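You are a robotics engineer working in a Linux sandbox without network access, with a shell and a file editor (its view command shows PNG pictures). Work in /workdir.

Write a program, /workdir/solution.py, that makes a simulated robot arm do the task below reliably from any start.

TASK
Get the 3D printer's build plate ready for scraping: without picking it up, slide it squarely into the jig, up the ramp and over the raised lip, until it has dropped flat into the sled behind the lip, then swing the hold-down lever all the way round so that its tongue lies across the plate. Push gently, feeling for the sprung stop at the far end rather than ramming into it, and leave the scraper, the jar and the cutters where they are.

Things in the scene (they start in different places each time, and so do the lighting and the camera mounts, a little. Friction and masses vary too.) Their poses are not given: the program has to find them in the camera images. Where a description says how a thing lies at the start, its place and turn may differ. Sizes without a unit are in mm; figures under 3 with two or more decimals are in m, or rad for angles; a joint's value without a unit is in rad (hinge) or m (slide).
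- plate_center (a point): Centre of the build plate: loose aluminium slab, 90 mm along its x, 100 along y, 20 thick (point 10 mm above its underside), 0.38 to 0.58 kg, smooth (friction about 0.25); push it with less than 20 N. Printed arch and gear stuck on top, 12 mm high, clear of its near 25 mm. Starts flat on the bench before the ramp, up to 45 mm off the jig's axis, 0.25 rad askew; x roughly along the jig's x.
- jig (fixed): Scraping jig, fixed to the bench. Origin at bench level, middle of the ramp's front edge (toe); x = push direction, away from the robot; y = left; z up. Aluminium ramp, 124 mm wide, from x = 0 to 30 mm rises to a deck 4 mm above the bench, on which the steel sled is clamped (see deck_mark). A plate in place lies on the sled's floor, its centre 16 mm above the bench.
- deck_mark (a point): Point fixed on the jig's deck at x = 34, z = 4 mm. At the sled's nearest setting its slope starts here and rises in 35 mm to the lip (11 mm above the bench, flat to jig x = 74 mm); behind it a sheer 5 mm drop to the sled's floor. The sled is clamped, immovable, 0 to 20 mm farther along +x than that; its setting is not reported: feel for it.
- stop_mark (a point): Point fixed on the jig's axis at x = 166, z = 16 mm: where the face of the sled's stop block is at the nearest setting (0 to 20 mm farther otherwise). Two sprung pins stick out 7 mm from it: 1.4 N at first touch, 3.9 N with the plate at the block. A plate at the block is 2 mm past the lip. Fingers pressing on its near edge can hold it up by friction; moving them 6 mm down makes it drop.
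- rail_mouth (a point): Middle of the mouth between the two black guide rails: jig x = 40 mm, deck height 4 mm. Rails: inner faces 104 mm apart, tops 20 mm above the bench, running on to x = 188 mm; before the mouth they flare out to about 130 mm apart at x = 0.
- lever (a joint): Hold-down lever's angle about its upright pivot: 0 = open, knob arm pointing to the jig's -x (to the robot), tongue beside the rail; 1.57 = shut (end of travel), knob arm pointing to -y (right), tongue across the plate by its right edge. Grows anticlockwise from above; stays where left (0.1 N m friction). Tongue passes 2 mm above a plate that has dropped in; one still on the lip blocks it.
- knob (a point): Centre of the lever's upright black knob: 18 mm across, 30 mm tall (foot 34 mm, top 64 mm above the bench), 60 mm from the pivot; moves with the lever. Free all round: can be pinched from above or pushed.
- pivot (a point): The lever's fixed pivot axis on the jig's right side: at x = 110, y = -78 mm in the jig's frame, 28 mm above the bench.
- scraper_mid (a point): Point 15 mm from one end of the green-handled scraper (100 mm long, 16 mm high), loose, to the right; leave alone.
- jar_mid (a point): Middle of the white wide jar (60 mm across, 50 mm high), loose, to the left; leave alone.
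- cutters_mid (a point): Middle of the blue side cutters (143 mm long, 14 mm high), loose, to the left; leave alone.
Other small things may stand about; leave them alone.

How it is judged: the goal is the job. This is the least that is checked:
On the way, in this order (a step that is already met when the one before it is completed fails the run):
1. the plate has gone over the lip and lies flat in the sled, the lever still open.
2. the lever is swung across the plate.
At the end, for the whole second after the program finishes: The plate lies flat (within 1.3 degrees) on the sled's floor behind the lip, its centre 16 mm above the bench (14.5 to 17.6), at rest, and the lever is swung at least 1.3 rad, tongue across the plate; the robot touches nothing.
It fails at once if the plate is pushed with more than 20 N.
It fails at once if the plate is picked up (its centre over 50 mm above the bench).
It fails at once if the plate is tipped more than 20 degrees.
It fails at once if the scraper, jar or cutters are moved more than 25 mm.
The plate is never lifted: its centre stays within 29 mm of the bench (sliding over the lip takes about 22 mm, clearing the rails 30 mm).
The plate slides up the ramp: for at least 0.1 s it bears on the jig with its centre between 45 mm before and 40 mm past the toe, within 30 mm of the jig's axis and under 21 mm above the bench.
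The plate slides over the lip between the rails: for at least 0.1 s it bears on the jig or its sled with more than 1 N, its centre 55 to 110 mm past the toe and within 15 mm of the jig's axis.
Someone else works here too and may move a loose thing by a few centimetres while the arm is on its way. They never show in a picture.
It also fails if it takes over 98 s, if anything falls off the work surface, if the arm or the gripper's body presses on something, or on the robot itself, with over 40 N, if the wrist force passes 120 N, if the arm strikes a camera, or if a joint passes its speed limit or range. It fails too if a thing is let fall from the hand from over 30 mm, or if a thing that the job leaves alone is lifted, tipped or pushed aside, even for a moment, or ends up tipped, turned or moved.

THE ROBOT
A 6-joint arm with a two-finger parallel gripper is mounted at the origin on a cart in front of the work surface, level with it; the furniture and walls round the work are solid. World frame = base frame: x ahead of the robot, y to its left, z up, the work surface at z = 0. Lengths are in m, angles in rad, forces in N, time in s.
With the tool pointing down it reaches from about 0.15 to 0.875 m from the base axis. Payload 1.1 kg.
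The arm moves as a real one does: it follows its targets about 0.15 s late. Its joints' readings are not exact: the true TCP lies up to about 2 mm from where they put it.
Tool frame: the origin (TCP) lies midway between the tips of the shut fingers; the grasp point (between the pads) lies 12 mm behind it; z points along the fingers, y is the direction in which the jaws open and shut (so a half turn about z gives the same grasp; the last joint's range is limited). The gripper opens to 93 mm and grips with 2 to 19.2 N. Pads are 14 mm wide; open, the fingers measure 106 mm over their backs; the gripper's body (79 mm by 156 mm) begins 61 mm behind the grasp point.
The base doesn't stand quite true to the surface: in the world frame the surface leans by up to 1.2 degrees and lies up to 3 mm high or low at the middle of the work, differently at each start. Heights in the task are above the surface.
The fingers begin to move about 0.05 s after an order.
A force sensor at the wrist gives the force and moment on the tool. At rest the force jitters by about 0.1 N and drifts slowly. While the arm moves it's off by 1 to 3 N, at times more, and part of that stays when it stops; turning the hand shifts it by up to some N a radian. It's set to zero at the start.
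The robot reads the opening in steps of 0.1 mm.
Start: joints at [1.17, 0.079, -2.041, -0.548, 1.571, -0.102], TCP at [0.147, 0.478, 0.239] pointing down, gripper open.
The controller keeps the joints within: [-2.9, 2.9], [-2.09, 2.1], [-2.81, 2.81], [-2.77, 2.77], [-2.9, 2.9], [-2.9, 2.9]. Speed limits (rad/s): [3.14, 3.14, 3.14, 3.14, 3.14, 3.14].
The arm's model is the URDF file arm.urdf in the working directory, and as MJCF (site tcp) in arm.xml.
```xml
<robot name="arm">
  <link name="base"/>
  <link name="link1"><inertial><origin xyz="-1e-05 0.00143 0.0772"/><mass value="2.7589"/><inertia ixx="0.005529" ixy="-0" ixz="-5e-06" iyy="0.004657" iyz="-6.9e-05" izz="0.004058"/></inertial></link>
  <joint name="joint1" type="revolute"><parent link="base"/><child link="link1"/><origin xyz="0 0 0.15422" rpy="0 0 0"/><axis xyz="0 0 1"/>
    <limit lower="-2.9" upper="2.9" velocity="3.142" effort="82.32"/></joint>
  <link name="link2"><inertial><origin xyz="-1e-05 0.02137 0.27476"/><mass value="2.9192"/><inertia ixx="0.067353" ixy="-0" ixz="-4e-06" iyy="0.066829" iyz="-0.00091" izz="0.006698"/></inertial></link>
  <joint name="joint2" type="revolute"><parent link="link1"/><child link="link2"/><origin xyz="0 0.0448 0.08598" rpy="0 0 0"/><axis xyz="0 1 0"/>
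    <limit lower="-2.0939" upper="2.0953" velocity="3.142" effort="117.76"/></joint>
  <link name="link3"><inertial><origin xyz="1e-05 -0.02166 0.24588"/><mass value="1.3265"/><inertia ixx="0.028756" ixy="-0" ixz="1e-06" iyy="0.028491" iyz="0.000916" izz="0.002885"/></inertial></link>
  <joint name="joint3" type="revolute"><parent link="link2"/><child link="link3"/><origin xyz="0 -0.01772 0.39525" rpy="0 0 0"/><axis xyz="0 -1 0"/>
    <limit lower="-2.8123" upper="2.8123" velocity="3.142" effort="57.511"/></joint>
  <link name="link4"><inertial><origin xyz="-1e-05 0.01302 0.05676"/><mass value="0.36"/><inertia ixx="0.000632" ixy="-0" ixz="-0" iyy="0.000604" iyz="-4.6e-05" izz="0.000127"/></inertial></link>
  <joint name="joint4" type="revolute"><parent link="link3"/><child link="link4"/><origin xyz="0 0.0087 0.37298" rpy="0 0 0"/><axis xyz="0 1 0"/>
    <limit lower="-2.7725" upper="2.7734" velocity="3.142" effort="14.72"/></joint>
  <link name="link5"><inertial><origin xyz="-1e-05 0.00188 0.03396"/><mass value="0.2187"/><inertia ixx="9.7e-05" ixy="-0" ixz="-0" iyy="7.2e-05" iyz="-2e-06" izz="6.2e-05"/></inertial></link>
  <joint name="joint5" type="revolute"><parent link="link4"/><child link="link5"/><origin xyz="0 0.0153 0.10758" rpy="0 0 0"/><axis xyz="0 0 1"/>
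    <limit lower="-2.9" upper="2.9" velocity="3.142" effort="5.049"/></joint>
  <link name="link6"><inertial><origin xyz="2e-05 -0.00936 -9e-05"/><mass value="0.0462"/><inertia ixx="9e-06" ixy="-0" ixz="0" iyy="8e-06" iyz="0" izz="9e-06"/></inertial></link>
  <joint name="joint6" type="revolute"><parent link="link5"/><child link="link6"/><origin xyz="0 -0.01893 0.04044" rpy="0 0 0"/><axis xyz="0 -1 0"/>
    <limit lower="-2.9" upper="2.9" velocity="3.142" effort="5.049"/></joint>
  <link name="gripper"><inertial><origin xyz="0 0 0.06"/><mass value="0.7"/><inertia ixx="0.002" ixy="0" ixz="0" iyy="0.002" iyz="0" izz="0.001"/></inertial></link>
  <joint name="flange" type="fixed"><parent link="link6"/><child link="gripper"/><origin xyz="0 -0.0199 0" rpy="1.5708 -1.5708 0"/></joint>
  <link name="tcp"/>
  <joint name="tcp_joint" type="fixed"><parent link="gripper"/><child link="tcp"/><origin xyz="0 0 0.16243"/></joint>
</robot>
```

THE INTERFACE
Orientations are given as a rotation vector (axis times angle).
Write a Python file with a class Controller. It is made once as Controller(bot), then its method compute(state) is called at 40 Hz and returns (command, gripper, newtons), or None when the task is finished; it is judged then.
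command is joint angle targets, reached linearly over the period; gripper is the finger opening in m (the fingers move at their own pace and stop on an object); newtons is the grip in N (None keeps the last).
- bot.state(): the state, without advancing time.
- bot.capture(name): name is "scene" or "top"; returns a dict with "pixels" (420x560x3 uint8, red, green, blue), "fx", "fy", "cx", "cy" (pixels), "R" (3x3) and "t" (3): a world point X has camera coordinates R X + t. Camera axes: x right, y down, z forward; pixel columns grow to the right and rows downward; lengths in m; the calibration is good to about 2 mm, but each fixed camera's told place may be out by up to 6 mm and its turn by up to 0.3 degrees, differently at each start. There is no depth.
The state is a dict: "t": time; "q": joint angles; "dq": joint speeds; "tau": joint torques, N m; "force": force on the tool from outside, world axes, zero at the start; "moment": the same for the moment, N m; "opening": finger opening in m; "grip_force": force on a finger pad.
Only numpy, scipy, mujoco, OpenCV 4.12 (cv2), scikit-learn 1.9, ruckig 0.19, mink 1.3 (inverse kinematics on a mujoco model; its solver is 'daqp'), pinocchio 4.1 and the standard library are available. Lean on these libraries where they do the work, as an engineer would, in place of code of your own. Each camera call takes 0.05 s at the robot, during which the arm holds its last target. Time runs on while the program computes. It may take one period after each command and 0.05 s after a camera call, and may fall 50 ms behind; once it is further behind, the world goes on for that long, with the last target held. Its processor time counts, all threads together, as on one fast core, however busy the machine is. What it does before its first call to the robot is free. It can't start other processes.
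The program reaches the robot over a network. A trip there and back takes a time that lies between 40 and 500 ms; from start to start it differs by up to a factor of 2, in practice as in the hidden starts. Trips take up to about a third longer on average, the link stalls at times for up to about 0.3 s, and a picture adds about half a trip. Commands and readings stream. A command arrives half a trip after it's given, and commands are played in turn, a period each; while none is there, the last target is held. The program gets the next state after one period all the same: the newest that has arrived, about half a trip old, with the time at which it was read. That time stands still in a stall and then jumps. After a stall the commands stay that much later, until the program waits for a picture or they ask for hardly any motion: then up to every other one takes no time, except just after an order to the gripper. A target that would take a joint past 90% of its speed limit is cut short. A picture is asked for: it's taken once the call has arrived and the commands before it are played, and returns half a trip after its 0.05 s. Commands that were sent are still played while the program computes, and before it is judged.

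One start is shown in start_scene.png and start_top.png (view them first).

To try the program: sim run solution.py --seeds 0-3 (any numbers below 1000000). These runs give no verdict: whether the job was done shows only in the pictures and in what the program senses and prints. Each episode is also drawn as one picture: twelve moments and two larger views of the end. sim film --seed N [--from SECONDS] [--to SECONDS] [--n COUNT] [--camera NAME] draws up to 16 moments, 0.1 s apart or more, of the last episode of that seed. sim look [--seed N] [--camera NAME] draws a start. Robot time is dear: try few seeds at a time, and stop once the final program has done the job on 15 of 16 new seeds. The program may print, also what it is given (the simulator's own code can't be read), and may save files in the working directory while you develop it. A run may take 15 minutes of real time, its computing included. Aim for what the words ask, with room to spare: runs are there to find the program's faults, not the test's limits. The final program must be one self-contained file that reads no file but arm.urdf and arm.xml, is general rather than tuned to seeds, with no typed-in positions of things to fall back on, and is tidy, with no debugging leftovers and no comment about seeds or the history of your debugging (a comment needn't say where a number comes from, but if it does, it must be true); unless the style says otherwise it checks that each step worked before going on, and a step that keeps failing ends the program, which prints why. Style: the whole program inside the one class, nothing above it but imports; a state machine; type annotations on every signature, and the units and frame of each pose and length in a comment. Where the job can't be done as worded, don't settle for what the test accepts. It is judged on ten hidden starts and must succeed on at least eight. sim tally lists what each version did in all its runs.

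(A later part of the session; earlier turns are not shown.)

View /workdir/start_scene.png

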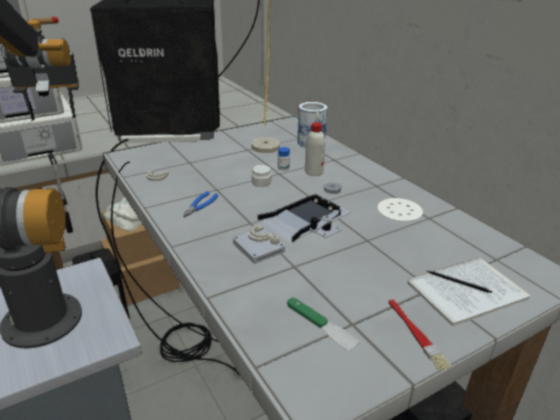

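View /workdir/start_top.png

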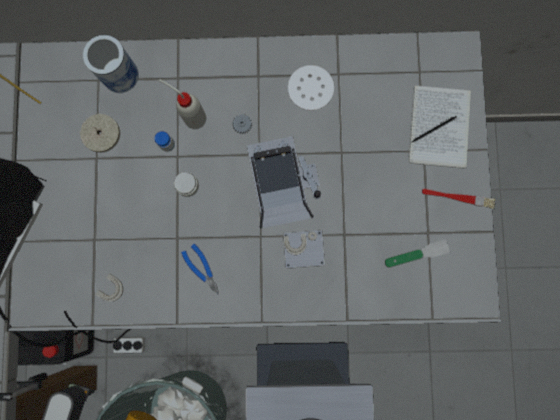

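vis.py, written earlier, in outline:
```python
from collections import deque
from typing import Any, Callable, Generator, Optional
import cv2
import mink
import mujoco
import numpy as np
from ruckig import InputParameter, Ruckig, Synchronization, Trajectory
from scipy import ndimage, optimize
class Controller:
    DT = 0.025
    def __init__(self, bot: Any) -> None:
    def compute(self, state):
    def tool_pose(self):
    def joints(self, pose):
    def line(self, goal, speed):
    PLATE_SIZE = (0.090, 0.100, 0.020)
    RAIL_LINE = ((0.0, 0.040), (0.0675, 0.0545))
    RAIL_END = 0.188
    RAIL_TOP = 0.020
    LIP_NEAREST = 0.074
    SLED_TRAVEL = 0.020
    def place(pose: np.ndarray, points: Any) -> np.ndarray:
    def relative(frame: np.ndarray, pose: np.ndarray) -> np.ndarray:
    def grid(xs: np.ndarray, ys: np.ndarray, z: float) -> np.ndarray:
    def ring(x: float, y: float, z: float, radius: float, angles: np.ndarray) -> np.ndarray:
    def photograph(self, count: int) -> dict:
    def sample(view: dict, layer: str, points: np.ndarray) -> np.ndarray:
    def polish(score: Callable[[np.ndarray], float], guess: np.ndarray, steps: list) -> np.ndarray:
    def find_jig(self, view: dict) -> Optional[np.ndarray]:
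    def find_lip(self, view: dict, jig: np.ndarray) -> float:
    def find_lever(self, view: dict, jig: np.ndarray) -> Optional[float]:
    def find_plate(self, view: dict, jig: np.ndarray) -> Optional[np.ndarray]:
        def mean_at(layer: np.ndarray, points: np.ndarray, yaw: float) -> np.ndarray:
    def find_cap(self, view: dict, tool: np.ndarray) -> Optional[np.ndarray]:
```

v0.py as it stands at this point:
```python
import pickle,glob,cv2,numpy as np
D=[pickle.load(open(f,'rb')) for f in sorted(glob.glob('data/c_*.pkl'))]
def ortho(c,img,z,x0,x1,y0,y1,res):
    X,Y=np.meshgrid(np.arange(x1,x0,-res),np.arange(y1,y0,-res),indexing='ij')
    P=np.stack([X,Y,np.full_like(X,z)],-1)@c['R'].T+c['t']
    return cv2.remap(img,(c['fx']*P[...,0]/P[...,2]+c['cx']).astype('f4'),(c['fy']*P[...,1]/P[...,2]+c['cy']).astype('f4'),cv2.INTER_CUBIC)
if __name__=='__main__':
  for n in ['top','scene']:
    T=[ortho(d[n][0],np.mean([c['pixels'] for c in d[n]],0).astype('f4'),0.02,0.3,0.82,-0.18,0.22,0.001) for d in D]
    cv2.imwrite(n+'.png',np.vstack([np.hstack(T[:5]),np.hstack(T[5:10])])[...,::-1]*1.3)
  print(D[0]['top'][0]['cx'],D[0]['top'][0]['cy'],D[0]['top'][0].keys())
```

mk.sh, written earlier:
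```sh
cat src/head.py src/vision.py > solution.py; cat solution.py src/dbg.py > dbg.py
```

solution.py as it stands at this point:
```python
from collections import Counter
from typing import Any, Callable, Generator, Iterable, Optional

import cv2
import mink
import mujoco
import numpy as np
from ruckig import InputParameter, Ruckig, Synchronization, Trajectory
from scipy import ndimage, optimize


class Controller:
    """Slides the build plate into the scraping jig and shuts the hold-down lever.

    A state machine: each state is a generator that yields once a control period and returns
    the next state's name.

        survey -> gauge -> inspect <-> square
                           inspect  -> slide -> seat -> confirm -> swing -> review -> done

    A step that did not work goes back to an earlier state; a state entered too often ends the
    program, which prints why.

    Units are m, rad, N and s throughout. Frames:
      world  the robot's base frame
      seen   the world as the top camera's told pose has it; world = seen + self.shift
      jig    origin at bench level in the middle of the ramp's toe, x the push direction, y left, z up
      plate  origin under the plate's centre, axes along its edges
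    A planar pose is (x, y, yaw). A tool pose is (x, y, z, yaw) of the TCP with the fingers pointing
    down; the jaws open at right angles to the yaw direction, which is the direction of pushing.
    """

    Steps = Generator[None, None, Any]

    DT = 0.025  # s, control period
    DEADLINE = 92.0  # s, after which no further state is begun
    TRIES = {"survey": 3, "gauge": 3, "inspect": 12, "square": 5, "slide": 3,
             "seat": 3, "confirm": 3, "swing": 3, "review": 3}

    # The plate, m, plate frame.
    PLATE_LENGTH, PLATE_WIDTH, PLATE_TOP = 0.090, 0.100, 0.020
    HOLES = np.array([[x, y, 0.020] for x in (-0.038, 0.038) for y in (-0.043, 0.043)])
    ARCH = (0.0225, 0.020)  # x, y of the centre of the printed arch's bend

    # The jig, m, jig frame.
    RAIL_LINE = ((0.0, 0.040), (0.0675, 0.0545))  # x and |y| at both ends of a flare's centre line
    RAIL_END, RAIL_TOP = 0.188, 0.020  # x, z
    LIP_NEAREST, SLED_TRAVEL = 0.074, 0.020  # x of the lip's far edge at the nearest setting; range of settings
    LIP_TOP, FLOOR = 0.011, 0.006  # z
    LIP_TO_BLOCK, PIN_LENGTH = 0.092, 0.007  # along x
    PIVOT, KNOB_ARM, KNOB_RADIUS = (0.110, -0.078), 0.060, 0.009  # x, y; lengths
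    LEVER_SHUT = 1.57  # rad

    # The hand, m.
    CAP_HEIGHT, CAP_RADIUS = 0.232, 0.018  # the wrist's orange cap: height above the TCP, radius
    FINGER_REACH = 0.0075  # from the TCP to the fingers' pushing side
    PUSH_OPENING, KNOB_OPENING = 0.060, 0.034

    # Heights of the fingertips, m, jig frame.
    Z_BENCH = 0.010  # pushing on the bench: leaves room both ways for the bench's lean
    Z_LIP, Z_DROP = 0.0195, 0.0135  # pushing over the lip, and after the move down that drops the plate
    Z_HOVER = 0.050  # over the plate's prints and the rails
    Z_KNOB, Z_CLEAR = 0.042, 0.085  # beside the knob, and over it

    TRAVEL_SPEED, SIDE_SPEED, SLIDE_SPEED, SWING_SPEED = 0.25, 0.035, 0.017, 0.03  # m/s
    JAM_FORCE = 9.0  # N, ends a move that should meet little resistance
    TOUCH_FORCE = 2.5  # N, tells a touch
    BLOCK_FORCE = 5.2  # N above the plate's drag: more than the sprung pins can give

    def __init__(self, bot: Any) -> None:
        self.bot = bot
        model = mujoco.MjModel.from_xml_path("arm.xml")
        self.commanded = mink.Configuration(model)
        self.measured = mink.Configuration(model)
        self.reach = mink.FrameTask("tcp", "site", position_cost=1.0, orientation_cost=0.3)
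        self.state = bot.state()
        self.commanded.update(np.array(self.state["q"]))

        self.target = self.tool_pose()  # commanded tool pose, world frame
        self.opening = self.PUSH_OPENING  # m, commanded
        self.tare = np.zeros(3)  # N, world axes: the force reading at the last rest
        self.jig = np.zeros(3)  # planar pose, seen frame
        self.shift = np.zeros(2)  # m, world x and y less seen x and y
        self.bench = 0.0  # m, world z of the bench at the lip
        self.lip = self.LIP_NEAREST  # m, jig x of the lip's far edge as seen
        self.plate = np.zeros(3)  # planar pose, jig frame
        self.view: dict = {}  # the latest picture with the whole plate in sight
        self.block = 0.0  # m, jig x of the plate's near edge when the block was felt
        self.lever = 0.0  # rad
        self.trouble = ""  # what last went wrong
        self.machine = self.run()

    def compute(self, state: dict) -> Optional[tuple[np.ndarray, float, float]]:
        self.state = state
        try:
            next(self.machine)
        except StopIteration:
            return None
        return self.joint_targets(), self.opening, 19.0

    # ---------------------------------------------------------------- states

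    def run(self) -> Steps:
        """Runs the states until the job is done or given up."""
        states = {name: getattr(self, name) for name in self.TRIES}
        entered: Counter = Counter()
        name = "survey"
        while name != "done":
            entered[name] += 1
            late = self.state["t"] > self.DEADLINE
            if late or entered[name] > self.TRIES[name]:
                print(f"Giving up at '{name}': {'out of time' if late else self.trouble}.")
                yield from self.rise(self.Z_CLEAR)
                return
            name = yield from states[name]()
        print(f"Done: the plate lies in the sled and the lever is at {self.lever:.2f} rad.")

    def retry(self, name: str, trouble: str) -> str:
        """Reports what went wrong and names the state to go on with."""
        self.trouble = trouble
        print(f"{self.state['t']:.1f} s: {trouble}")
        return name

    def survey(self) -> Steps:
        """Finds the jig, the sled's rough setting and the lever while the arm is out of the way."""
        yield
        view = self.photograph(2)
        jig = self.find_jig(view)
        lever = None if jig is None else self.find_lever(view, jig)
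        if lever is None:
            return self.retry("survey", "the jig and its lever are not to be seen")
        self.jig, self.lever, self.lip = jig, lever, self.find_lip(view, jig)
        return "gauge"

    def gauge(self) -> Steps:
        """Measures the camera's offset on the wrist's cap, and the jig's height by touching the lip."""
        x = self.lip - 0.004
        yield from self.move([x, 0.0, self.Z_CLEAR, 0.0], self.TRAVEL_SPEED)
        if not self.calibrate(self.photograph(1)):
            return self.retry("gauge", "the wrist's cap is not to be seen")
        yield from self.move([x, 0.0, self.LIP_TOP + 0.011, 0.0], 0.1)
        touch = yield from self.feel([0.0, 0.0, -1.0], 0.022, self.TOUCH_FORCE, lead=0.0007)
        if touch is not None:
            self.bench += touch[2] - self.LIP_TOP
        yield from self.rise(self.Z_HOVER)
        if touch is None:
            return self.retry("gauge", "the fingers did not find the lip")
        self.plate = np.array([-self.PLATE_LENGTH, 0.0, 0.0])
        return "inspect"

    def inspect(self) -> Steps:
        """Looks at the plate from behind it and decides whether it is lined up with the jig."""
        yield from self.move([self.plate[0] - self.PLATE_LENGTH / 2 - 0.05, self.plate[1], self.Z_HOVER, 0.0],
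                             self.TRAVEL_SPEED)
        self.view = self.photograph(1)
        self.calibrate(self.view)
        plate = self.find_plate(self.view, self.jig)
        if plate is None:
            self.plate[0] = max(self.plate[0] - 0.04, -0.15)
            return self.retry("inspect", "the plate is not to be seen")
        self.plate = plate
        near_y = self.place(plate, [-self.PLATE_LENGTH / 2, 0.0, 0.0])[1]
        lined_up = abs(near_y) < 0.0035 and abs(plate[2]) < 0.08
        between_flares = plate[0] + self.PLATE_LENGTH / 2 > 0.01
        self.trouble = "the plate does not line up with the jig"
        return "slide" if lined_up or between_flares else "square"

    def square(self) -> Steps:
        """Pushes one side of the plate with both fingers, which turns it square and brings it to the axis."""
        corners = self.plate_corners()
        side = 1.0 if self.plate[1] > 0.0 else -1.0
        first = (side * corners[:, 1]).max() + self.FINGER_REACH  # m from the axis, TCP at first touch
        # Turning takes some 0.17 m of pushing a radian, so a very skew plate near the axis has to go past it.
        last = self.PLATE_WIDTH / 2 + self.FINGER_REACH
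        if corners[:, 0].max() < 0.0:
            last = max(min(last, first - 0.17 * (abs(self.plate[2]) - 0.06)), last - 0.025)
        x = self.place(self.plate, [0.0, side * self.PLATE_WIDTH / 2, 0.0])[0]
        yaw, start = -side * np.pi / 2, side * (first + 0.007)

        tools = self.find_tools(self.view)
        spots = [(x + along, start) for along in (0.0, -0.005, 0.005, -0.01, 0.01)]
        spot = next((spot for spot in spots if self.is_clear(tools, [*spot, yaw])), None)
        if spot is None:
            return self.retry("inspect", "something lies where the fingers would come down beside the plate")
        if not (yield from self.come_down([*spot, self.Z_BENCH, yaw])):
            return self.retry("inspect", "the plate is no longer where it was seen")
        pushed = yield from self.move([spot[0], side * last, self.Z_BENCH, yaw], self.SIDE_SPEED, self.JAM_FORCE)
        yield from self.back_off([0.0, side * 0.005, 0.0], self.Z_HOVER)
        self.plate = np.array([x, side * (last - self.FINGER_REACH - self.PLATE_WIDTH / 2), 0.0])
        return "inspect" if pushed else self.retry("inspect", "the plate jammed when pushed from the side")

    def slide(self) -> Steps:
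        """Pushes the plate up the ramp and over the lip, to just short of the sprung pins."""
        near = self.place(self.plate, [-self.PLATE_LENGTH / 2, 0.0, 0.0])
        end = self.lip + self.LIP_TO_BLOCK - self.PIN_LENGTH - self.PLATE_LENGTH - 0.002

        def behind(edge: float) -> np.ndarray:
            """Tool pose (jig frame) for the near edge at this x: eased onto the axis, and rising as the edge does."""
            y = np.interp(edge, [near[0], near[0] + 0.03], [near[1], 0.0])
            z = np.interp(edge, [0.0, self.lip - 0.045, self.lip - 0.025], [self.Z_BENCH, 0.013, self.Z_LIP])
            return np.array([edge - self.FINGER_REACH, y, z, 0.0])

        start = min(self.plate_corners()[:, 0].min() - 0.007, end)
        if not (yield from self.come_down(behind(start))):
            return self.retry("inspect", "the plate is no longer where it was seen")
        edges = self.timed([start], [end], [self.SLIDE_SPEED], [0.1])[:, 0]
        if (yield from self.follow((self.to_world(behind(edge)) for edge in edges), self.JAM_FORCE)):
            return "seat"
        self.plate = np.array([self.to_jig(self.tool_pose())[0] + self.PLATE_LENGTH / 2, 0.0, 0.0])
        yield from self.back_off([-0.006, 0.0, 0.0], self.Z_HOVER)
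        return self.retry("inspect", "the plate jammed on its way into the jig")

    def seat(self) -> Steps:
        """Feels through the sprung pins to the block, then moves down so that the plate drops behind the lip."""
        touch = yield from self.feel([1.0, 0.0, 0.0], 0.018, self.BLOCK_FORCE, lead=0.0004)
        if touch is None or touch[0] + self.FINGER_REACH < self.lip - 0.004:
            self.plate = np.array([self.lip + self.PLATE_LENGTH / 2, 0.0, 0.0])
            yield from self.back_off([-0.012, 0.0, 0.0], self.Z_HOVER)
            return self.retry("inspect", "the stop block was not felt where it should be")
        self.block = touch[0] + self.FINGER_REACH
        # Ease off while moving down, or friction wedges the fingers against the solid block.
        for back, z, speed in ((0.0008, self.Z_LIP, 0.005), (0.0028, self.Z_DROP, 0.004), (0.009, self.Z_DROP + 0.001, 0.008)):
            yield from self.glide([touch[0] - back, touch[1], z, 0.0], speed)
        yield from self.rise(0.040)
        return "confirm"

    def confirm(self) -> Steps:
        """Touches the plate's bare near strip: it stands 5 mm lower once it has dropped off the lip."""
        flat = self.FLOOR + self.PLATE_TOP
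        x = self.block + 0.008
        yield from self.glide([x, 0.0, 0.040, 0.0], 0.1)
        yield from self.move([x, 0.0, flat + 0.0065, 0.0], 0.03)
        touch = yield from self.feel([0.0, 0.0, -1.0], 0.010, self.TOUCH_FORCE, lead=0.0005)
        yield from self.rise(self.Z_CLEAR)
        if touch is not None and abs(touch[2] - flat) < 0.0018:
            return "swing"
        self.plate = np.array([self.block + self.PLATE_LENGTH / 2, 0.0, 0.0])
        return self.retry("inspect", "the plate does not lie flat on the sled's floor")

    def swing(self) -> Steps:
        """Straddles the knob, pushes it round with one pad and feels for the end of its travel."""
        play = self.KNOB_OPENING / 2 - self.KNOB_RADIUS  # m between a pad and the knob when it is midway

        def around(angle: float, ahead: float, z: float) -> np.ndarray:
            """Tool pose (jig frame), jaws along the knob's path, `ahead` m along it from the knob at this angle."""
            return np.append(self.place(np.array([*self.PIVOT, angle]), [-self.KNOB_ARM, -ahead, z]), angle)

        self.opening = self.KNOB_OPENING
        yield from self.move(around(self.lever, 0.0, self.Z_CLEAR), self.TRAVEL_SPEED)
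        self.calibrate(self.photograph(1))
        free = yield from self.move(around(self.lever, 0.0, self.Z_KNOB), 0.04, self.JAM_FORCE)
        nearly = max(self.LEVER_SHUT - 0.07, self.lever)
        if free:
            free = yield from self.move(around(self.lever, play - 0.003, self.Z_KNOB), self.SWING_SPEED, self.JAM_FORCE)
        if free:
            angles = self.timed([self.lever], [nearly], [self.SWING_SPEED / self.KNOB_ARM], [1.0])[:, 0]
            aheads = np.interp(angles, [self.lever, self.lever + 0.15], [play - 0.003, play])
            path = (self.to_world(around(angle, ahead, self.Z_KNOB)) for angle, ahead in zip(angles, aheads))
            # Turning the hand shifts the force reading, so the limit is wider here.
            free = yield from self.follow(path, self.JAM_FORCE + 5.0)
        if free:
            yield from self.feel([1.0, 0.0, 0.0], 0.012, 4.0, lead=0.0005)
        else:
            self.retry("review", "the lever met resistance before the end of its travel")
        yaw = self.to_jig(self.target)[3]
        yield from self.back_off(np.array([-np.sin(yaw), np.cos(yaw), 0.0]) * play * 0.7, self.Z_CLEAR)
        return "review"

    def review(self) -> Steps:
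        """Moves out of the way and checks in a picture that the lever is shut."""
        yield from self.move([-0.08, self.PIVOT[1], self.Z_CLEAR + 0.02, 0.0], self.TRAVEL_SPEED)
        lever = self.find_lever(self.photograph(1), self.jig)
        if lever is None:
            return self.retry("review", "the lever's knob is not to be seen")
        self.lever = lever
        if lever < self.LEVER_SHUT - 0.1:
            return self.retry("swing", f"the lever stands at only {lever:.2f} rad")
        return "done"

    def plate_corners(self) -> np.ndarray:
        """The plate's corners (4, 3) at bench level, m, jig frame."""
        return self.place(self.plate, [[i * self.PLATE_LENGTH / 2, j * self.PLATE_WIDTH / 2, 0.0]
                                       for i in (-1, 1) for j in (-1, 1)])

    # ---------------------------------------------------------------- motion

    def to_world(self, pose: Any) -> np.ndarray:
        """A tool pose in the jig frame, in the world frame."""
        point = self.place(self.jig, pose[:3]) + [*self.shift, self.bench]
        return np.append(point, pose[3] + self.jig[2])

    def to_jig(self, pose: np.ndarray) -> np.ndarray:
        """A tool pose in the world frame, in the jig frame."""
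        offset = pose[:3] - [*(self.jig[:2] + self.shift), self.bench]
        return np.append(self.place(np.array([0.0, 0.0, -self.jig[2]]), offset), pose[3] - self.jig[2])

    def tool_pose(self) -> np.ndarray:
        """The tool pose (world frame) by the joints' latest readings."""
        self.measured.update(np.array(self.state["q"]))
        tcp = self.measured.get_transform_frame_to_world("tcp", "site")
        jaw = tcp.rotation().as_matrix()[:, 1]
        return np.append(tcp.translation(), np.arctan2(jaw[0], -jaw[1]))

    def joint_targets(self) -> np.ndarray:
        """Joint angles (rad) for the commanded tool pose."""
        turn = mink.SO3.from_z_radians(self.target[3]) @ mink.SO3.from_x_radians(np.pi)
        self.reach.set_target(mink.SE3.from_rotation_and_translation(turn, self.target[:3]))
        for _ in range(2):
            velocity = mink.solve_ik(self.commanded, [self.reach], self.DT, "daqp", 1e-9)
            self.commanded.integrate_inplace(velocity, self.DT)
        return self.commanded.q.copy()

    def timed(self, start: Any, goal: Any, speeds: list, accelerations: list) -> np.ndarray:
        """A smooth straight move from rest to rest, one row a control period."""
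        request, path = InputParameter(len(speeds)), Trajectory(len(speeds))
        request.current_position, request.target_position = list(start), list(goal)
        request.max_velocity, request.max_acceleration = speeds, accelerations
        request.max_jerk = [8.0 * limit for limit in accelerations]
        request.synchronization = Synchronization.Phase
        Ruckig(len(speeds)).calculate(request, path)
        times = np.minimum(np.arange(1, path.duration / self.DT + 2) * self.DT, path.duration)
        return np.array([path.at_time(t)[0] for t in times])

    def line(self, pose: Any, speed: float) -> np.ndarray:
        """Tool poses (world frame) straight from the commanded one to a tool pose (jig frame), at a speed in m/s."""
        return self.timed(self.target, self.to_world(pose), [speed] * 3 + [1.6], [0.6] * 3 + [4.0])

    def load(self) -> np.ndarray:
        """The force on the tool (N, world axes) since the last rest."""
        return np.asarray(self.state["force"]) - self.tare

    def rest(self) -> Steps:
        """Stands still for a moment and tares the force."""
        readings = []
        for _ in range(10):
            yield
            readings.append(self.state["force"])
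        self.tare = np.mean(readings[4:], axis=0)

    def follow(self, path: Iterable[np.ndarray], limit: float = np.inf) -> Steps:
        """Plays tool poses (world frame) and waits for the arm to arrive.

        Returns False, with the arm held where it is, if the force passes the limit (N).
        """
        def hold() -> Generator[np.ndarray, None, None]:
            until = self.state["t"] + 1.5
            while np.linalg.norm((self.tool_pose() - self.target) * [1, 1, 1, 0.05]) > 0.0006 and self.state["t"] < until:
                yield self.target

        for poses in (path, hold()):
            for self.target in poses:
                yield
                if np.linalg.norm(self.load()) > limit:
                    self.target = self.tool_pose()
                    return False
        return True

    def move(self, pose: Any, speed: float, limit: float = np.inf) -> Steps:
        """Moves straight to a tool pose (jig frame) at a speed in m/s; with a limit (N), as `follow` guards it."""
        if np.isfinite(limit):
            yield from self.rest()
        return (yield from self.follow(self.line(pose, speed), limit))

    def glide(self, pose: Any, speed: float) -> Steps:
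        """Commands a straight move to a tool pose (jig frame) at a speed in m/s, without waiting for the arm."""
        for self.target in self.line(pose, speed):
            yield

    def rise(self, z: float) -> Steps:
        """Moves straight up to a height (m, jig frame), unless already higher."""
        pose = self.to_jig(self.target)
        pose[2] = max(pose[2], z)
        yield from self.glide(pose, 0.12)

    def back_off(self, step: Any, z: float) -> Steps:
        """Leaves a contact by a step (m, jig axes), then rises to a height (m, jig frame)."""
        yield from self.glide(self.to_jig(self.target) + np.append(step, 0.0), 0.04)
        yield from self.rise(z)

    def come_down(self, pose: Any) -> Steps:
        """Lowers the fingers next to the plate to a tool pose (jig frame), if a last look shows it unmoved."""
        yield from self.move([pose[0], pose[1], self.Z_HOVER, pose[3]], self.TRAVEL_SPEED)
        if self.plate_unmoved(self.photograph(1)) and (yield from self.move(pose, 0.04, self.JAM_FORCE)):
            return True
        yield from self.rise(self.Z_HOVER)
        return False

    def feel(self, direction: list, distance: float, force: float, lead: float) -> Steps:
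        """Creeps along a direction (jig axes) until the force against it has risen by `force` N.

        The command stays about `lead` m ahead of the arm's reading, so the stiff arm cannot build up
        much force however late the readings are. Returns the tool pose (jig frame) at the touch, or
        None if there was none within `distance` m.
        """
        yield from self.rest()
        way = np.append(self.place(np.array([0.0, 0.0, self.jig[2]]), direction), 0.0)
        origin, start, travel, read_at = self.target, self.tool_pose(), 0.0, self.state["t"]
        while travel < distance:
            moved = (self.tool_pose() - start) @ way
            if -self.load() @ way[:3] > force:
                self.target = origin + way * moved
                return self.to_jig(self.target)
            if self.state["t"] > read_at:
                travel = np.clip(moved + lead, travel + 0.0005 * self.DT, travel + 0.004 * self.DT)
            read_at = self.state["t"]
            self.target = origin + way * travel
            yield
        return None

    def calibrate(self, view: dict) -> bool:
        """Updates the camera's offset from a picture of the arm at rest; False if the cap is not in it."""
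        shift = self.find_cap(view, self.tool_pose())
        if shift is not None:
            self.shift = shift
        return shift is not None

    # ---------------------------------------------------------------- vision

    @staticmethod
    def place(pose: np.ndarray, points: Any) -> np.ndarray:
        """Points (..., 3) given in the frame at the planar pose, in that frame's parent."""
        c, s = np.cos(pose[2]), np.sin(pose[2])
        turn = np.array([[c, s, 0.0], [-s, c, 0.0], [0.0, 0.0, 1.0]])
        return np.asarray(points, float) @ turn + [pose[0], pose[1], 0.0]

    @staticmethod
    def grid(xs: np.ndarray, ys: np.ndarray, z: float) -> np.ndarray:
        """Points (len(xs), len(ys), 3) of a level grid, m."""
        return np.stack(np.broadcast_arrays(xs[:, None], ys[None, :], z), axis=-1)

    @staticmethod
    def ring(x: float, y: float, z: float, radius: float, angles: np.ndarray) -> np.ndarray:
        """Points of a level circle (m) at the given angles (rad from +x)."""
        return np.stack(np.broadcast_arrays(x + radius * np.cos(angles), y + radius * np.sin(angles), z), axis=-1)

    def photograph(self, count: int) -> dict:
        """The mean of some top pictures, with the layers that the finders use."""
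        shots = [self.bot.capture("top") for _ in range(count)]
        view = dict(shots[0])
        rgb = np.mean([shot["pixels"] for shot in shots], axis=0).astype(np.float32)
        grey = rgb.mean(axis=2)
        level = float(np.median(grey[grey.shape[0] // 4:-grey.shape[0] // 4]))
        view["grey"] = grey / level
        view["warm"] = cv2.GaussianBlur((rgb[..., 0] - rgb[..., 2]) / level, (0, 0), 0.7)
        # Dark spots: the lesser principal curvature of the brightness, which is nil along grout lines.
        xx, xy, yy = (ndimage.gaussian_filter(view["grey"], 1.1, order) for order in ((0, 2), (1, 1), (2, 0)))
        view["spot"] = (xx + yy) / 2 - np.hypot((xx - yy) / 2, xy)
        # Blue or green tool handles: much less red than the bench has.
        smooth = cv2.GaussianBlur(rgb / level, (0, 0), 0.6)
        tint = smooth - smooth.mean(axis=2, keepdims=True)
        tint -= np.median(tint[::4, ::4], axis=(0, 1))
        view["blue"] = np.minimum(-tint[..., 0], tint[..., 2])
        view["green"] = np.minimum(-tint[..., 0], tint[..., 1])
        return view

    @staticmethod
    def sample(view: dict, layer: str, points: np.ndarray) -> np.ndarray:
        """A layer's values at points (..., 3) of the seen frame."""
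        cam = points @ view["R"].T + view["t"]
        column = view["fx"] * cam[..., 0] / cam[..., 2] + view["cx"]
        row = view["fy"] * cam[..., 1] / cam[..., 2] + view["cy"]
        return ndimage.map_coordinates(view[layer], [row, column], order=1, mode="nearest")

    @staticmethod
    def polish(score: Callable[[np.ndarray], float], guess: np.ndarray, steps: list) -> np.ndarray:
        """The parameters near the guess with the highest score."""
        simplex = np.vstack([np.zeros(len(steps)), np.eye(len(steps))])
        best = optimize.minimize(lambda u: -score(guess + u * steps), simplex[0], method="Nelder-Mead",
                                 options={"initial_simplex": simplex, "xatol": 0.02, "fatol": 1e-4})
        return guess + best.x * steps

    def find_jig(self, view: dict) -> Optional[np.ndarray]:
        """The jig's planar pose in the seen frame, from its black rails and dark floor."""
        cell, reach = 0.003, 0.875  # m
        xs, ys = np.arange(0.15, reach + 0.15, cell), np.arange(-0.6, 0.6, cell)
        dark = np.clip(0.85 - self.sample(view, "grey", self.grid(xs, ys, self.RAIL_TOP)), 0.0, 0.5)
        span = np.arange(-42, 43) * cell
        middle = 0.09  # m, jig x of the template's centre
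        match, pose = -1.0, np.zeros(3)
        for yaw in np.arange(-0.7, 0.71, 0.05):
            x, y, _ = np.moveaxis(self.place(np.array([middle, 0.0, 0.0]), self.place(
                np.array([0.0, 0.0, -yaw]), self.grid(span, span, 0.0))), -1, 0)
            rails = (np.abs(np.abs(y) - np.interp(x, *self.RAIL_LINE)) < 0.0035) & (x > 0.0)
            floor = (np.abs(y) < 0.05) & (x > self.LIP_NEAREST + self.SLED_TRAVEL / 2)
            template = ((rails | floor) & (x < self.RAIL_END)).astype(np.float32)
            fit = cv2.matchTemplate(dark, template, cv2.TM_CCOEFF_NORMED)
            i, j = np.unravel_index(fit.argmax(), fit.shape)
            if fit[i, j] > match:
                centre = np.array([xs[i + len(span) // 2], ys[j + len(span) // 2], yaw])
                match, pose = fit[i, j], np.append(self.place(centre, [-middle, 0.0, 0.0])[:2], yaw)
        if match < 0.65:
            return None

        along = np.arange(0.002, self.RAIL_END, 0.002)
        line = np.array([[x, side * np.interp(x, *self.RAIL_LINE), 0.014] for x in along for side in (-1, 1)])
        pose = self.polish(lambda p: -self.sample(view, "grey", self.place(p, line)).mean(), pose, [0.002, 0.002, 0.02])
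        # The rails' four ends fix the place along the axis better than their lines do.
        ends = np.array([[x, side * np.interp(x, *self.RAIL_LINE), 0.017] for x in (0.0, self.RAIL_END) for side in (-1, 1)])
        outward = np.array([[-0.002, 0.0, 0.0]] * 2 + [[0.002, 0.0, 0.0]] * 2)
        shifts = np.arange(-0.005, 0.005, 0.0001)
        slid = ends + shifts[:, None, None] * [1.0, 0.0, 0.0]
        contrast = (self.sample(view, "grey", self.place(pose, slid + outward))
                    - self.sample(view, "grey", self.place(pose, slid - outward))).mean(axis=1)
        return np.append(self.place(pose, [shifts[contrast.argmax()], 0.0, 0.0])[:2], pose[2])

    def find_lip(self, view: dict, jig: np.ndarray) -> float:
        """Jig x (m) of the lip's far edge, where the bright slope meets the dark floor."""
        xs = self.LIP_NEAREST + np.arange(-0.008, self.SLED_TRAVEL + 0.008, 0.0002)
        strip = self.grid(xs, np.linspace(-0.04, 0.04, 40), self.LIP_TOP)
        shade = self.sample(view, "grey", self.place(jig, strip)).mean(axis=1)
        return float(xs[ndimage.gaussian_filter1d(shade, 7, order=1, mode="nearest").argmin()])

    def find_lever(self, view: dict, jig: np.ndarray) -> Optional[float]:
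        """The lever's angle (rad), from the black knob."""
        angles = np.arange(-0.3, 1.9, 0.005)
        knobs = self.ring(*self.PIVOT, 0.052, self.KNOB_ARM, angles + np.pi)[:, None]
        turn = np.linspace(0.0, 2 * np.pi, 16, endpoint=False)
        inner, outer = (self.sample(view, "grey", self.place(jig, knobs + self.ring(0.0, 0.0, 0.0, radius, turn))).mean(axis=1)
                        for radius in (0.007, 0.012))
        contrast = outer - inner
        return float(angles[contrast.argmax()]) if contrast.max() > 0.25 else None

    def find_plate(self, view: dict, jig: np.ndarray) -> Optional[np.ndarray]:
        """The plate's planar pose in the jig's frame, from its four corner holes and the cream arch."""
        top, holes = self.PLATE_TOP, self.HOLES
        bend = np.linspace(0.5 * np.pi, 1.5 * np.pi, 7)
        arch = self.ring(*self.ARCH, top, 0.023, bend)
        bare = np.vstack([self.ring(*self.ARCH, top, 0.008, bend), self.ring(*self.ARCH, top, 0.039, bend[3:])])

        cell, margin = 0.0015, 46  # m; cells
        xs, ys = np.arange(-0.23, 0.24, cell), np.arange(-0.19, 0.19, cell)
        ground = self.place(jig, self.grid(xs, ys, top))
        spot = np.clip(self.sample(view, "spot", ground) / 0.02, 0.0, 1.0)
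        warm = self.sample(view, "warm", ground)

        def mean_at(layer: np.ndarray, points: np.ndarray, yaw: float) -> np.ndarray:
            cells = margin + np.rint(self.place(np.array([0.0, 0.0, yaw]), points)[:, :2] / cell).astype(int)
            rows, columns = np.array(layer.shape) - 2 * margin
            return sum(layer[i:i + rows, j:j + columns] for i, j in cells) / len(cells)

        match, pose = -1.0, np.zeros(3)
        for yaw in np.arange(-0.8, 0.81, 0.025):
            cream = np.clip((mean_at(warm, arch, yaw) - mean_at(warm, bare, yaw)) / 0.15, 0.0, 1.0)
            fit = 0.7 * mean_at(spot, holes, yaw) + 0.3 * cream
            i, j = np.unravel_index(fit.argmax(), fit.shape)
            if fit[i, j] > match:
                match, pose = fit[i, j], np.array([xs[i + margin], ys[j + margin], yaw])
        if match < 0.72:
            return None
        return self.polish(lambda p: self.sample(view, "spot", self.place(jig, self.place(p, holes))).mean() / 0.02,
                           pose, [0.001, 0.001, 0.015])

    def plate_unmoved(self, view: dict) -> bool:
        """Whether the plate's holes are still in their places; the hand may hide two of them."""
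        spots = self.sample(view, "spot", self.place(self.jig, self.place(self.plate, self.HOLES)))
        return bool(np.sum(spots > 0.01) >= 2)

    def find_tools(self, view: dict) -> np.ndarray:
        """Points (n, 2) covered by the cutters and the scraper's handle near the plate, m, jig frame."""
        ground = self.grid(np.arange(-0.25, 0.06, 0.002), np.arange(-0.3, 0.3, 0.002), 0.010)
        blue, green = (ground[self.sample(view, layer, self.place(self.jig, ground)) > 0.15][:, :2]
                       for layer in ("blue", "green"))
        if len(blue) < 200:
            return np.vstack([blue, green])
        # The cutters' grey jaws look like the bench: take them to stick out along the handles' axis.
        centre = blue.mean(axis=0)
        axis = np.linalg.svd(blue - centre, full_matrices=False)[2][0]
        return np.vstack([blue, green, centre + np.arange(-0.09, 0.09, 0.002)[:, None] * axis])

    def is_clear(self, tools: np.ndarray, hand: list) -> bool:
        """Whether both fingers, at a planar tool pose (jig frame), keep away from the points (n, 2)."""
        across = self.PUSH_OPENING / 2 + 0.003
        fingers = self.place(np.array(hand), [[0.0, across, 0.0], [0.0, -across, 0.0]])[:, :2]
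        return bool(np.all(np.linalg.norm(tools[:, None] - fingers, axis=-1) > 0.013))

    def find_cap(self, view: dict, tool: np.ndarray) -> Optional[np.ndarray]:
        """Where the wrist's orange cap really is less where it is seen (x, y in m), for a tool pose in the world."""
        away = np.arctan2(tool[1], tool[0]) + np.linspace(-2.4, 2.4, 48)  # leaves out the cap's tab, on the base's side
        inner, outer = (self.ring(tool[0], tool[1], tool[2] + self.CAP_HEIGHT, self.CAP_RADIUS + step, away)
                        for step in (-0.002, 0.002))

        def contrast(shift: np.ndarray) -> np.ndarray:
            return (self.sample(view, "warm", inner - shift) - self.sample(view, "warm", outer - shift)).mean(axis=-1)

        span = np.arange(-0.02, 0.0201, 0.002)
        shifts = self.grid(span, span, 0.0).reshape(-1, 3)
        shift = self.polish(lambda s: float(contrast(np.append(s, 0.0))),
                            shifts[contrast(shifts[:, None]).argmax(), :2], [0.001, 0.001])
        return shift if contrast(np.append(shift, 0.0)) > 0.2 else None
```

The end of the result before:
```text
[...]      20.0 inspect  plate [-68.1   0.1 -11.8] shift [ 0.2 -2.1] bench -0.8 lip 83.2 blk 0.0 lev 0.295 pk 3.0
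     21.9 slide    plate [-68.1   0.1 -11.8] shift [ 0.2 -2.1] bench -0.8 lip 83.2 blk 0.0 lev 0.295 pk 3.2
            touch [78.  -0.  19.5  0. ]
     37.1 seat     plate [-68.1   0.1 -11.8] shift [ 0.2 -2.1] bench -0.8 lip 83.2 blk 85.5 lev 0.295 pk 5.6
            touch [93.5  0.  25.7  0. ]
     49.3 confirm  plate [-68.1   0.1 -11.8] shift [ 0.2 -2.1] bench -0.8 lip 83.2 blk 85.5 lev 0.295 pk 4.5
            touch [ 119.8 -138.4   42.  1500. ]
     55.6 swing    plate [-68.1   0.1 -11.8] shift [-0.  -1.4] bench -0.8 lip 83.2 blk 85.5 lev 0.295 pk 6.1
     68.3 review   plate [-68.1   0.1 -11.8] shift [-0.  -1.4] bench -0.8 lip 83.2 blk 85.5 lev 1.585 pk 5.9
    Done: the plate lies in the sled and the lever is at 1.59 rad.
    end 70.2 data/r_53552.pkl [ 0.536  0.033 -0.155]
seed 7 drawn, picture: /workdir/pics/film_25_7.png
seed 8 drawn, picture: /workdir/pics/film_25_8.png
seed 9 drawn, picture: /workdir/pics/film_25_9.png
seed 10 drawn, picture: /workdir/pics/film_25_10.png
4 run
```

```bash
cd /workdir; cat dbg.py - > fa.py <<'E'
B2=Controller
class Controller(B2):
    once=True
    def feel(s,d,dist,force,lead):
        if s.name=='seat' and s.once:
            s.once=False
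            yield from s.rest()
            p=s.to_jig(s.target);p[0]+=.0055
            yield from s.move(p,.003)
            return p
        return (yield from super().feel(d,dist,force,lead))
E
cat dbg.py - > fb.py <<'E'
B2=Controller
class Controller(B2):
    a=b=True
    def find_plate(s,v,j):
        p=super().find_plate(v,j)
        if s.a: s.a=False; p=p+[.01,-.025,0]
        return p
    def plate_unmoved(s,v):
        print('        spots',s.sample(v,"spot",s.place(s.jig,s.place(s.plate,s.HOLES))).round(3)); return super().plate_unmoved(v)
    def swing(s):
        if s.b: s.LEVER_SHUT=1.0
        s.b=False
        r=yield from super().swing(); s.LEVER_SHUT=1.57; return r
E
sim run fa.py --seeds 9; sim run fb.py --seeds 7
cat > sp.py <<'E'
import pickle,glob,numpy as np
from solution import Controller
class B:
    def capture(s,n): return s.v
C=Controller.__new__(Controller);C.bot=B()
for f in glob.glob('data/r_*'):
    L,V,j=pickle.load(open(f,'rb'));C.jig=j;o=[]
    for t,n,v in V:
        C.bot.v=v;w=C.photograph(1)
        if n=='survey': o.append('start '+str((C.find_plate(w,j)*1e3).round()))
        if n=='inspect': p=C.find_plate(w,j)
        if n in('square','slide') and p is not None: o.append(n+str(C.sample(w,'spot',C.place(j,C.place(p,C.HOLES))).round(3)))
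    print(*o)
E
python sp.py
```

```text
seed 9: ran (54.02 s, 0.06 s of it while the program computed)
  peaks (forces smoothed over 0.04 s; joint_speed as a share of its limit): {'wrist_N': 11.29, 'joint_speed': 0.61}
  printed:
      0.0 survey   plate [0. 0. 0.] shift [0. 0.] bench 0.0 lip 75.8 blk 0.0 lev 0.130 pk 0.0
            touch [71.8  0.   8.2  0. ]
      0.0 gauge    plate [-90.   0.   0.] shift [-6.6 -2.3] bench -2.8 lip 75.8 blk 0.0 lev 0.130 pk 9.3
      9.1 inspect  plate [-75.1  37.7 203.6] shift [-4.8 -2.8] bench -2.8 lip 75.8 blk 0.0 lev 0.130 pk 1.6
     10.9 square   plate [-85.2   0.    0. ] shift [-4.8 -2.8] bench -2.8 lip 75.8 blk 0.0 lev 0.130 pk 3.4
     18.0 inspect  plate [-83.8  -0.6  -2.1] shift [-5.  -2.6] bench -2.8 lip 75.8 blk 0.0 lev 0.130 pk 3.1
     19.9 slide    plate [-83.8  -0.6  -2.1] shift [-5.  -2.6] bench -2.8 lip 75.8 blk 0.0 lev 0.130 pk 4.0
     35.4 seat     plate [-83.8  -0.6  -2.1] shift [-5.  -2.6] bench -2.8 lip 75.8 blk 74.3 lev 0.130 pk 2.7
            touch [82.3  0.  31.   0. ]
    44.5 s: the plate does not lie flat on the sled's floor
     41.1 confirm  plate [119.3   0.    0. ] shift [-5.  -2.6] bench -2.8 lip 75.8 blk 74.3 lev 0.130 pk 3.9
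     44.5 inspect  plate [117.2  -0.3  -7.8] shift [-5.6 -2.5] bench -2.8 lip 75.8 blk 74.3 lev 0.130 pk 1.3
    46.9 s: the plate is no longer where it was seen
     45.7 slide    plate [117.2  -0.3  -7.8] shift [-5.6 -2.5] bench -2.8 lip 75.8 blk 74.3 lev 0.130 pk 1.0
     46.9 inspect  plate [ 66.9 -25.9  -8.2] shift [-5.7 -2.4] bench -2.8 lip 75.8 blk 74.3 lev 0.130 pk 0.8
    51.0 s: the plate is no longer where it was seen
     47.8 slide    plate [ 66.9 -25.9  -8.2] shift [-5.7 -2.4] bench -2.8 lip 75.8 blk 74.3 lev 0.130 pk 11.8
     51.0 inspect  plate [117.2  -0.3  -7.7] shift [-5.3 -2.5] bench -2.8 lip 75.8 blk 74.3 lev 0.130 pk 1.0
    Giving up at 'slide': the plate does not line up with the jig.
    end 52.6 data/r_51549.pkl [0.515 0.04  0.12 ]
seed 9 drawn, picture: /workdir/pics/film_26_9.png
1 run
seed 7: ran (83.48 s, 0.05 s of it while the program computed)
  peaks (forces smoothed over 0.04 s; joint_speed as a share of its limit): {'wrist_N': 8.74, 'joint_speed': 0.57}
  printed:
      0.0 survey   plate [0. 0. 0.] shift [0. 0.] bench 0.0 lip 90.6 blk 0.0 lev 0.145 pk 0.0
            touch [86.6 -0.  11.5 -0. ]
      0.0 gauge    plate [-90.   0.   0.] shift [1. 0.] bench 0.5 lip 90.6 blk 0.0 lev 0.145 pk 7.8
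      9.6 inspect  plate [-71.1   7.9 159.8] shift [2.5 1.2] bench 0.5 lip 90.6 blk 0.0 lev 0.145 pk 1.4
            spots [-0.003  0.001 -0.002 -0.024]
    14.1 s: the plate is no longer where it was seen
     11.6 square   plate [-71.1   7.9 159.8] shift [2.5 1.2] bench 0.5 lip 90.6 blk 0.0 lev 0.145 pk 3.0
     14.1 inspect  plate [-81.1  32.9 159.8] shift [2.4 1.3] bench 0.5 lip 90.6 blk 0.0 lev 0.145 pk 2.9
            spots [0.096 0.117 0.098 0.063]
     16.0 square   plate [-89.   0.   0.] shift [2.4 1.3] bench 0.5 lip 90.6 blk 0.0 lev 0.145 pk 3.0
     23.0 inspect  plate [-85.7   0.4  -2.8] shift [2.4 1.5] bench 0.5 lip 90.6 blk 0.0 lev 0.145 pk 3.2
            spots [0.116 0.057 0.084 0.069]
     24.8 slide    plate [-85.7   0.4  -2.8] shift [2.4 1.5] bench 0.5 lip 90.6 blk 0.0 lev 0.145 pk 3.1
            touch [83.7  0.  19.5  0. ]
     41.4 seat     plate [-85.7   0.4  -2.8] shift [2.4 1.5] bench 0.5 lip 90.6 blk 91.2 lev 0.145 pk 6.8
            touch [99.2 -0.  26.2  0. ]
     50.7 confirm  plate [-85.7   0.4  -2.8] shift [2.4 1.5] bench 0.5 lip 90.6 blk 91.2 lev 0.145 pk 4.1
            touch None
     56.5 swing    plate [-85.7   0.4  -2.8] shift [1.8 0.2] bench 0.5 lip 90.6 blk 91.2 lev 0.145 pk 3.2
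    70.5 s: the lever stands at only 1.10 rad
     69.0 review   plate [-85.7   0.4  -2.8] shift [1.8 0.2] bench 0.5 lip 90.6 blk 91.2 lev 1.100 pk 3.7
            touch [ 117.2 -138.4   42.  1500. ]
     70.5 swing    plate [-85.7   0.4  -2.8] shift [1.4 0.5] bench 0.5 lip 90.6 blk 91.2 lev 1.100 pk 7.6
     80.0 review   plate [-85.7   0.4  -2.8] shift [1.4 0.5] bench 0.5 lip 90.6 blk 91.2 lev 1.560 pk 4.1
    Done: the plate lies in the sled and the lever is at 1.56 rad.
    end 81.9 data/r_50201.pkl [ 0.502  0.055 -0.117]
seed 7 drawn, picture: /workdir/pics/film_27_7.png
1 run
start [-75.  38. 204.] square[0.069 0.102 0.104 0.015] slide[0.062 0.06  0.085 0.064] slide[-0.    -0.001  0.065 -0.022] slide[-0.081 -0.004  0.044  0.017]
start [-73. -10. -63.] square[0.015 0.085 0.084 0.068] slide[0.01  0.007 0.068 0.055]
start [-81.  33. 160.] square[ 0.093 -0.013  0.101 -0.096] square[0.096 0.117 0.098 0.063] slide[0.116 0.057 0.084 0.069]
start [ -77.   21. -223.] square[ 0.069 -0.001  0.087  0.036] square[ 0.042  0.065 -0.022  0.044] slide[-0.065 -0.007  0.076  0.034]
start [ -84.   -6. -163.] square[0.071 0.081 0.084 0.051] square[0.097 0.059 0.079 0.054] slide[-0.097 -0.01   0.101  0.048]
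start [-78. -33. 156.] square[0.07  0.057 0.051 0.052] slide[ 0.008 -0.006  0.067  0.049]
```

```bash
cd /workdir; python - <<'E'
s=open('src/head.py').read()
def rep(a,b=''):
    global s
    assert s.count(a)==1,a
    s=s.replace(a,b)
rep("        self.plate = np.array([-self.PLATE_LENGTH, 0.0, 0.0])\n")
a=s.index("        yield from self.move([self.plate[0] - self.PLATE_LENGTH / 2 - 0.05");b=s.index("        self.plate = plate\n")
s=s[:a]+'''        for x, z in self.LOOKOUTS:
            yield from self.move([x, 0.0, z, 0.0], self.TRAVEL_SPEED)
            self.view = self.photograph(1)
            plate = self.find_plate(self.view, self.jig)
            if plate is not None:
                break
        else:
            return self.retry("inspect", "the plate is not to be seen")
        self.calibrate(self.view)
'''+s[b:]
rep('''        self.trouble = "the plate does not line up with the jig"
        return "slide" if lined_up or between_flares else "square"
''','''        if lined_up or between_flares:
            return "slide"
        self.trouble = "the plate does not line up with the jig"
        return "square"
''')
rep("        self.plate = np.array([x, side * (last - self.FINGER_REACH - self.PLATE_WIDTH / 2), 0.0])\n")
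rep("        self.plate = np.array([self.to_jig(self.tool_pose())[0] + self.PLATE_LENGTH / 2, 0.0, 0.0])\n")
rep("            self.plate = np.array([self.lip + self.PLATE_LENGTH / 2, 0.0, 0.0])\n")
rep("        self.plate = np.array([self.block + self.PLATE_LENGTH / 2, 0.0, 0.0])\n")
rep('''# beside the knob, and over it
''','''# beside the knob, and over it
    # x and z (m, jig frame) at which the hand leaves the plate in sight; the second is for a plate lying far back.
    LOOKOUTS = ((-0.18, 0.07), (-0.21, 0.17))
''')
rep('''        if self.plate_unmoved(self.photograph(1)) and (yield from self.move(pose, 0.04, self.JAM_FORCE)):
''','''        between_rails = self.plate[0] > self.RAIL_LINE[0][1]
        unmoved = between_rails or self.plate_unmoved(self.photograph(1))
        if unmoved and (yield from self.move(pose, 0.04, self.JAM_FORCE)):
''')
rep('"slide": 3','"slide": 4')
rep('''.\n\n    Units''','''.\n\n    Units''')
rep('''    ARCH = (0.0225, 0.020)  # x, y of the centre of the printed arch's bend
''','''    ARCH = (0.0225, 0.020)  # x, y of the centre of the printed arch's bend
    HOLE_SPOT, ARCH_WARMTH = 0.045, 0.15  # no unit: what a hole and the arch show at least, in `photograph`'s layers
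''')
open('src/head.py','w').write(s)
s=open('src/vision.py').read()
rep('''        bend = np.linspace(0.5 * np.pi, 1.5 * np.pi, 7)
        arch = self.ring(*self.ARCH, top, 0.023, bend)
        bare = np.vstack([self.ring(*self.ARCH, top, 0.008, bend), self.ring(*self.ARCH, top, 0.039, bend[3:])])

''','''        arch, bare = self.arch_points()
''')
rep('''    def find_plate(''','''    def arch_points(self) -> tuple[np.ndarray, np.ndarray]:
        """Points on the printed arch, and on the bare metal next to it, m, plate frame."""
        bend = np.linspace(0.5 * np.pi, 1.5 * np.pi, 7)
        inside, arch, outside = (self.ring(*self.ARCH, self.PLATE_TOP, radius, bend) for radius in (0.008, 0.023, 0.039))
        return arch, np.vstack([inside, outside[3:]])

    def find_plate(''')
rep('ground) / 0.02, 0.0','ground) / self.HOLE_SPOT, 0.0')
rep('yaw)) / 0.15, 0.0','yaw)) / self.ARCH_WARMTH, 0.0')
rep('''        return self.polish(lambda p: self.sample(view, "spot", self.place(jig, self.place(p, holes))).mean() / 0.02,
                           pose, [0.001, 0.001, 0.015])''','''        return self.polish(lambda p: self.sample(view, "spot", self.place(jig, self.place(p, holes))).sum(),
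                           pose, [0.001, 0.001, 0.015])''')
a=s.index("    def plate_unmoved");b=s.index("    def find_tools")
s=s[:a]+'''    def plate_unmoved(self, view: dict) -> bool:
        """Whether at least two of the plate's five marks are still in their places; the hand hides some."""
        def at(layer: str, points: np.ndarray) -> np.ndarray:
            return self.sample(view, layer, self.place(self.jig, self.place(self.plate, points)))

        arch, bare = self.arch_points()
        marks = np.append(at("spot", self.HOLES) / self.HOLE_SPOT,
                          (at("warm", arch).mean() - at("warm", bare).mean()) / self.ARCH_WARMTH)
        return bool(np.sum(marks > 0.55) >= 2)

'''+s[b:]
open('src/vision.py','w').write(s)
E
sh mk.sh
sed 's/        if match < 0.72:/        self.m=match\n&/; s/        return bool(np.sum(marks/        self.mk=marks\n&/; s/        if match < 0.65:/        self.jm=match\n&/' solution.py > vis.py
cat > sp.py <<'E'
import pickle,glob,numpy as np
from vis import Controller
from v0 import D
np.set_printoptions(suppress=True)
class B:
    def capture(s,n): return s.v
C=Controller.__new__(Controller);C.bot=B()
for d in D:
    C.bot.v=d['top'][0];w=C.photograph(1);C.jig=j=C.find_jig(w);C.plate=C.find_plate(w,j);C.plate_unmoved(w);T=C.find_tools(w)
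    print('%.2f %.2f'%(C.jm,C.m),C.mk.round(1),'nearest tool %.0f'%(1e3*np.abs(T[:,1]).min()),len(T))
for f in glob.glob('data/r_*'):
    L,V,j=pickle.load(open(f,'rb'));C.jig=j;o=[]
    for t,n,v in V:
        C.bot.v=v;w=C.photograph(1)
        if n=='inspect': p=C.find_plate(w,j);C.plate=p;o.append('| %.2f'%C.m)
        if n in('square','slide') and p is not None: C.plate_unmoved(w);o.append(n+str(C.mk.round(1)))
    print(*o)
E
python sp.py; cat dbg.py > fa.py; cat >> fa.py <<'E'
B2=Controller
class Controller(B2):
    once=True;a=True
    def find_plate(s,v,j):
        if s.a: s.a=False; return None
        return super().find_plate(v,j)
    def feel(s,d,dist,force,lead):
        if s.name=='seat' and s.once:
            s.once=False
            yield from s.rest()
            p=s.to_jig(s.target);p[0]+=.0055
            yield from s.move(p,.003)
            return p
        return (yield from super().feel(d,dist,force,lead))
E
sim run fa.py --seeds 6
```

```text
0.88 0.95 [1.9 2.1 1.2 1.2 1.6] nearest tool 176 721
0.88 0.91 [2.2 1.9 2.  1.9 0.7] nearest tool 211 704
0.88 0.97 [1.5 1.7 2.  1.1 1.3] nearest tool 205 725
0.89 0.97 [1.5 1.8 1.9 0.9 1.5] nearest tool 165 702
0.89 0.99 [2.2 2.3 1.9 1.8 1. ] nearest tool 254 536
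0.91 1.00 [1.9 2.6 1.7 1.1 1.4] nearest tool 106 687
0.92 1.00 [2.  2.  1.8 1.6 1. ] nearest tool 262 438
0.90 1.00 [2.1 2.8 2.2 1.4 1.1] nearest tool 260 584
0.88 1.00 [2.3 1.8 2.2 1.3 2.4] nearest tool 250 749
0.90 0.95 [1.5 2.3 2.4 1.2 0.8] nearest tool 236 787
| 0.95 square[1.5 2.3 2.3 0.3 0.8] | 0.95 slide[1.4 1.3 1.9 1.4 0.8] | 0.75 slide[-0.  -0.   1.4 -0.5  0.1] | 0.72 slide[ 0.9  1.4  1.3 -0.5  0.8] | 0.74
| 1.00 square[0.3 1.9 1.8 1.5 2.4] | 1.00 slide[0.2 0.2 1.5 1.2 2.3]
| 1.00 square[ 2.1 -0.3  2.2 -2.1  0.9] | 1.00 square[2.1 2.6 2.2 1.4 1.1] | 1.00 slide[2.6 1.3 1.9 1.5 1.1]
| 0.96 square[ 1.5 -0.   1.9  0.8  1.5] | 1.00 square[ 0.9  1.5 -0.5  1.   1.5] | 0.96 slide[-1.4 -0.2  1.7  0.8  1.5]
| 0.98 square[1.6 1.8 1.8 1.2 1.3] | 0.98 square[2.1 1.3 1.8 1.2 1.3] | 0.99 slide[-2.2 -0.2  2.2  1.1  1.3]
| 0.99 square[1.5 1.3 1.1 1.2 2. ] | 0.94 slide[ 0.2 -0.1  1.5  1.1  1.9]
seed 6: ran (82.59 s, 0.06 s of it while the program computed)
  peaks (forces smoothed over 0.04 s; joint_speed as a share of its limit): {'wrist_N': 8.28, 'joint_speed': 0.55}
  printed:
      0.0 survey   plate [0. 0. 0.] shift [0. 0.] bench 0.0 lip 88.4 blk 0.0 lev 0.040 pk 0.0
            touch [84.4  0.  12.2  0. ]
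      0.0 gauge    plate [0. 0. 0.] shift [ 0.8 -0.2] bench 1.2 lip 88.4 blk 0.0 lev 0.040 pk 7.1
      9.0 inspect  plate [-71.7  12.4 -83.5] shift [2.2 0.7] bench 1.2 lip 88.4 blk 0.0 lev 0.040 pk 1.3
     12.6 square   plate [-71.7  12.4 -83.5] shift [2.2 0.7] bench 1.2 lip 88.4 blk 0.0 lev 0.040 pk 4.4
     18.9 inspect  plate [-68.   -0.1  -4.6] shift [1.9 1. ] bench 1.2 lip 88.4 blk 0.0 lev 0.040 pk 4.6
     20.9 slide    plate [-68.   -0.1  -4.6] shift [1.9 1. ] bench 1.2 lip 88.4 blk 0.0 lev 0.040 pk 4.9
     36.2 seat     plate [-68.   -0.1  -4.6] shift [1.9 1. ] bench 1.2 lip 88.4 blk 86.9 lev 0.040 pk 2.9
            touch [94.9  0.  30.6  0. ]
    45.6 s: the plate does not lie flat on the sled's floor
     42.0 confirm  plate [-68.   -0.1  -4.6] shift [1.9 1. ] bench 1.2 lip 88.4 blk 86.9 lev 0.040 pk 3.8
     45.6 inspect  plate [130.1   1.7  11.3] shift [2.3 0.8] bench 1.2 lip 88.4 blk 86.9 lev 0.040 pk 1.7
     47.6 slide    plate [130.1   1.7  11.3] shift [2.3 0.8] bench 1.2 lip 88.4 blk 86.9 lev 0.040 pk 1.4
            touch [81.3  1.2 19.5  0. ]
     51.8 seat     plate [130.1   1.7  11.3] shift [2.3 0.8] bench 1.2 lip 88.4 blk 88.8 lev 0.040 pk 5.7
            touch [96.8  0.  25.8  0. ]
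     62.3 confirm  plate [130.1   1.7  11.3] shift [2.3 0.8] bench 1.2 lip 88.4 blk 88.8 lev 0.040 pk 3.7
            touch [ 118.1 -138.4   42.  1500. ]
     68.0 swing    plate [130.1   1.7  11.3] shift [1.1 0.1] bench 1.2 lip 88.4 blk 88.8 lev 0.040 pk 7.5
     79.2 review   plate [130.1   1.7  11.3] shift [1.1 0.1] bench 1.2 lip 88.4 blk 88.8 lev 1.585 pk 5.4
    Done: the plate lies in the sled and the lever is at 1.59 rad.
    end 81.1 data/r_47628.pkl [ 0.476  0.108 -0.051]
seed 6 drawn, picture: /workdir/pics/film_28_6.png
1 run
```

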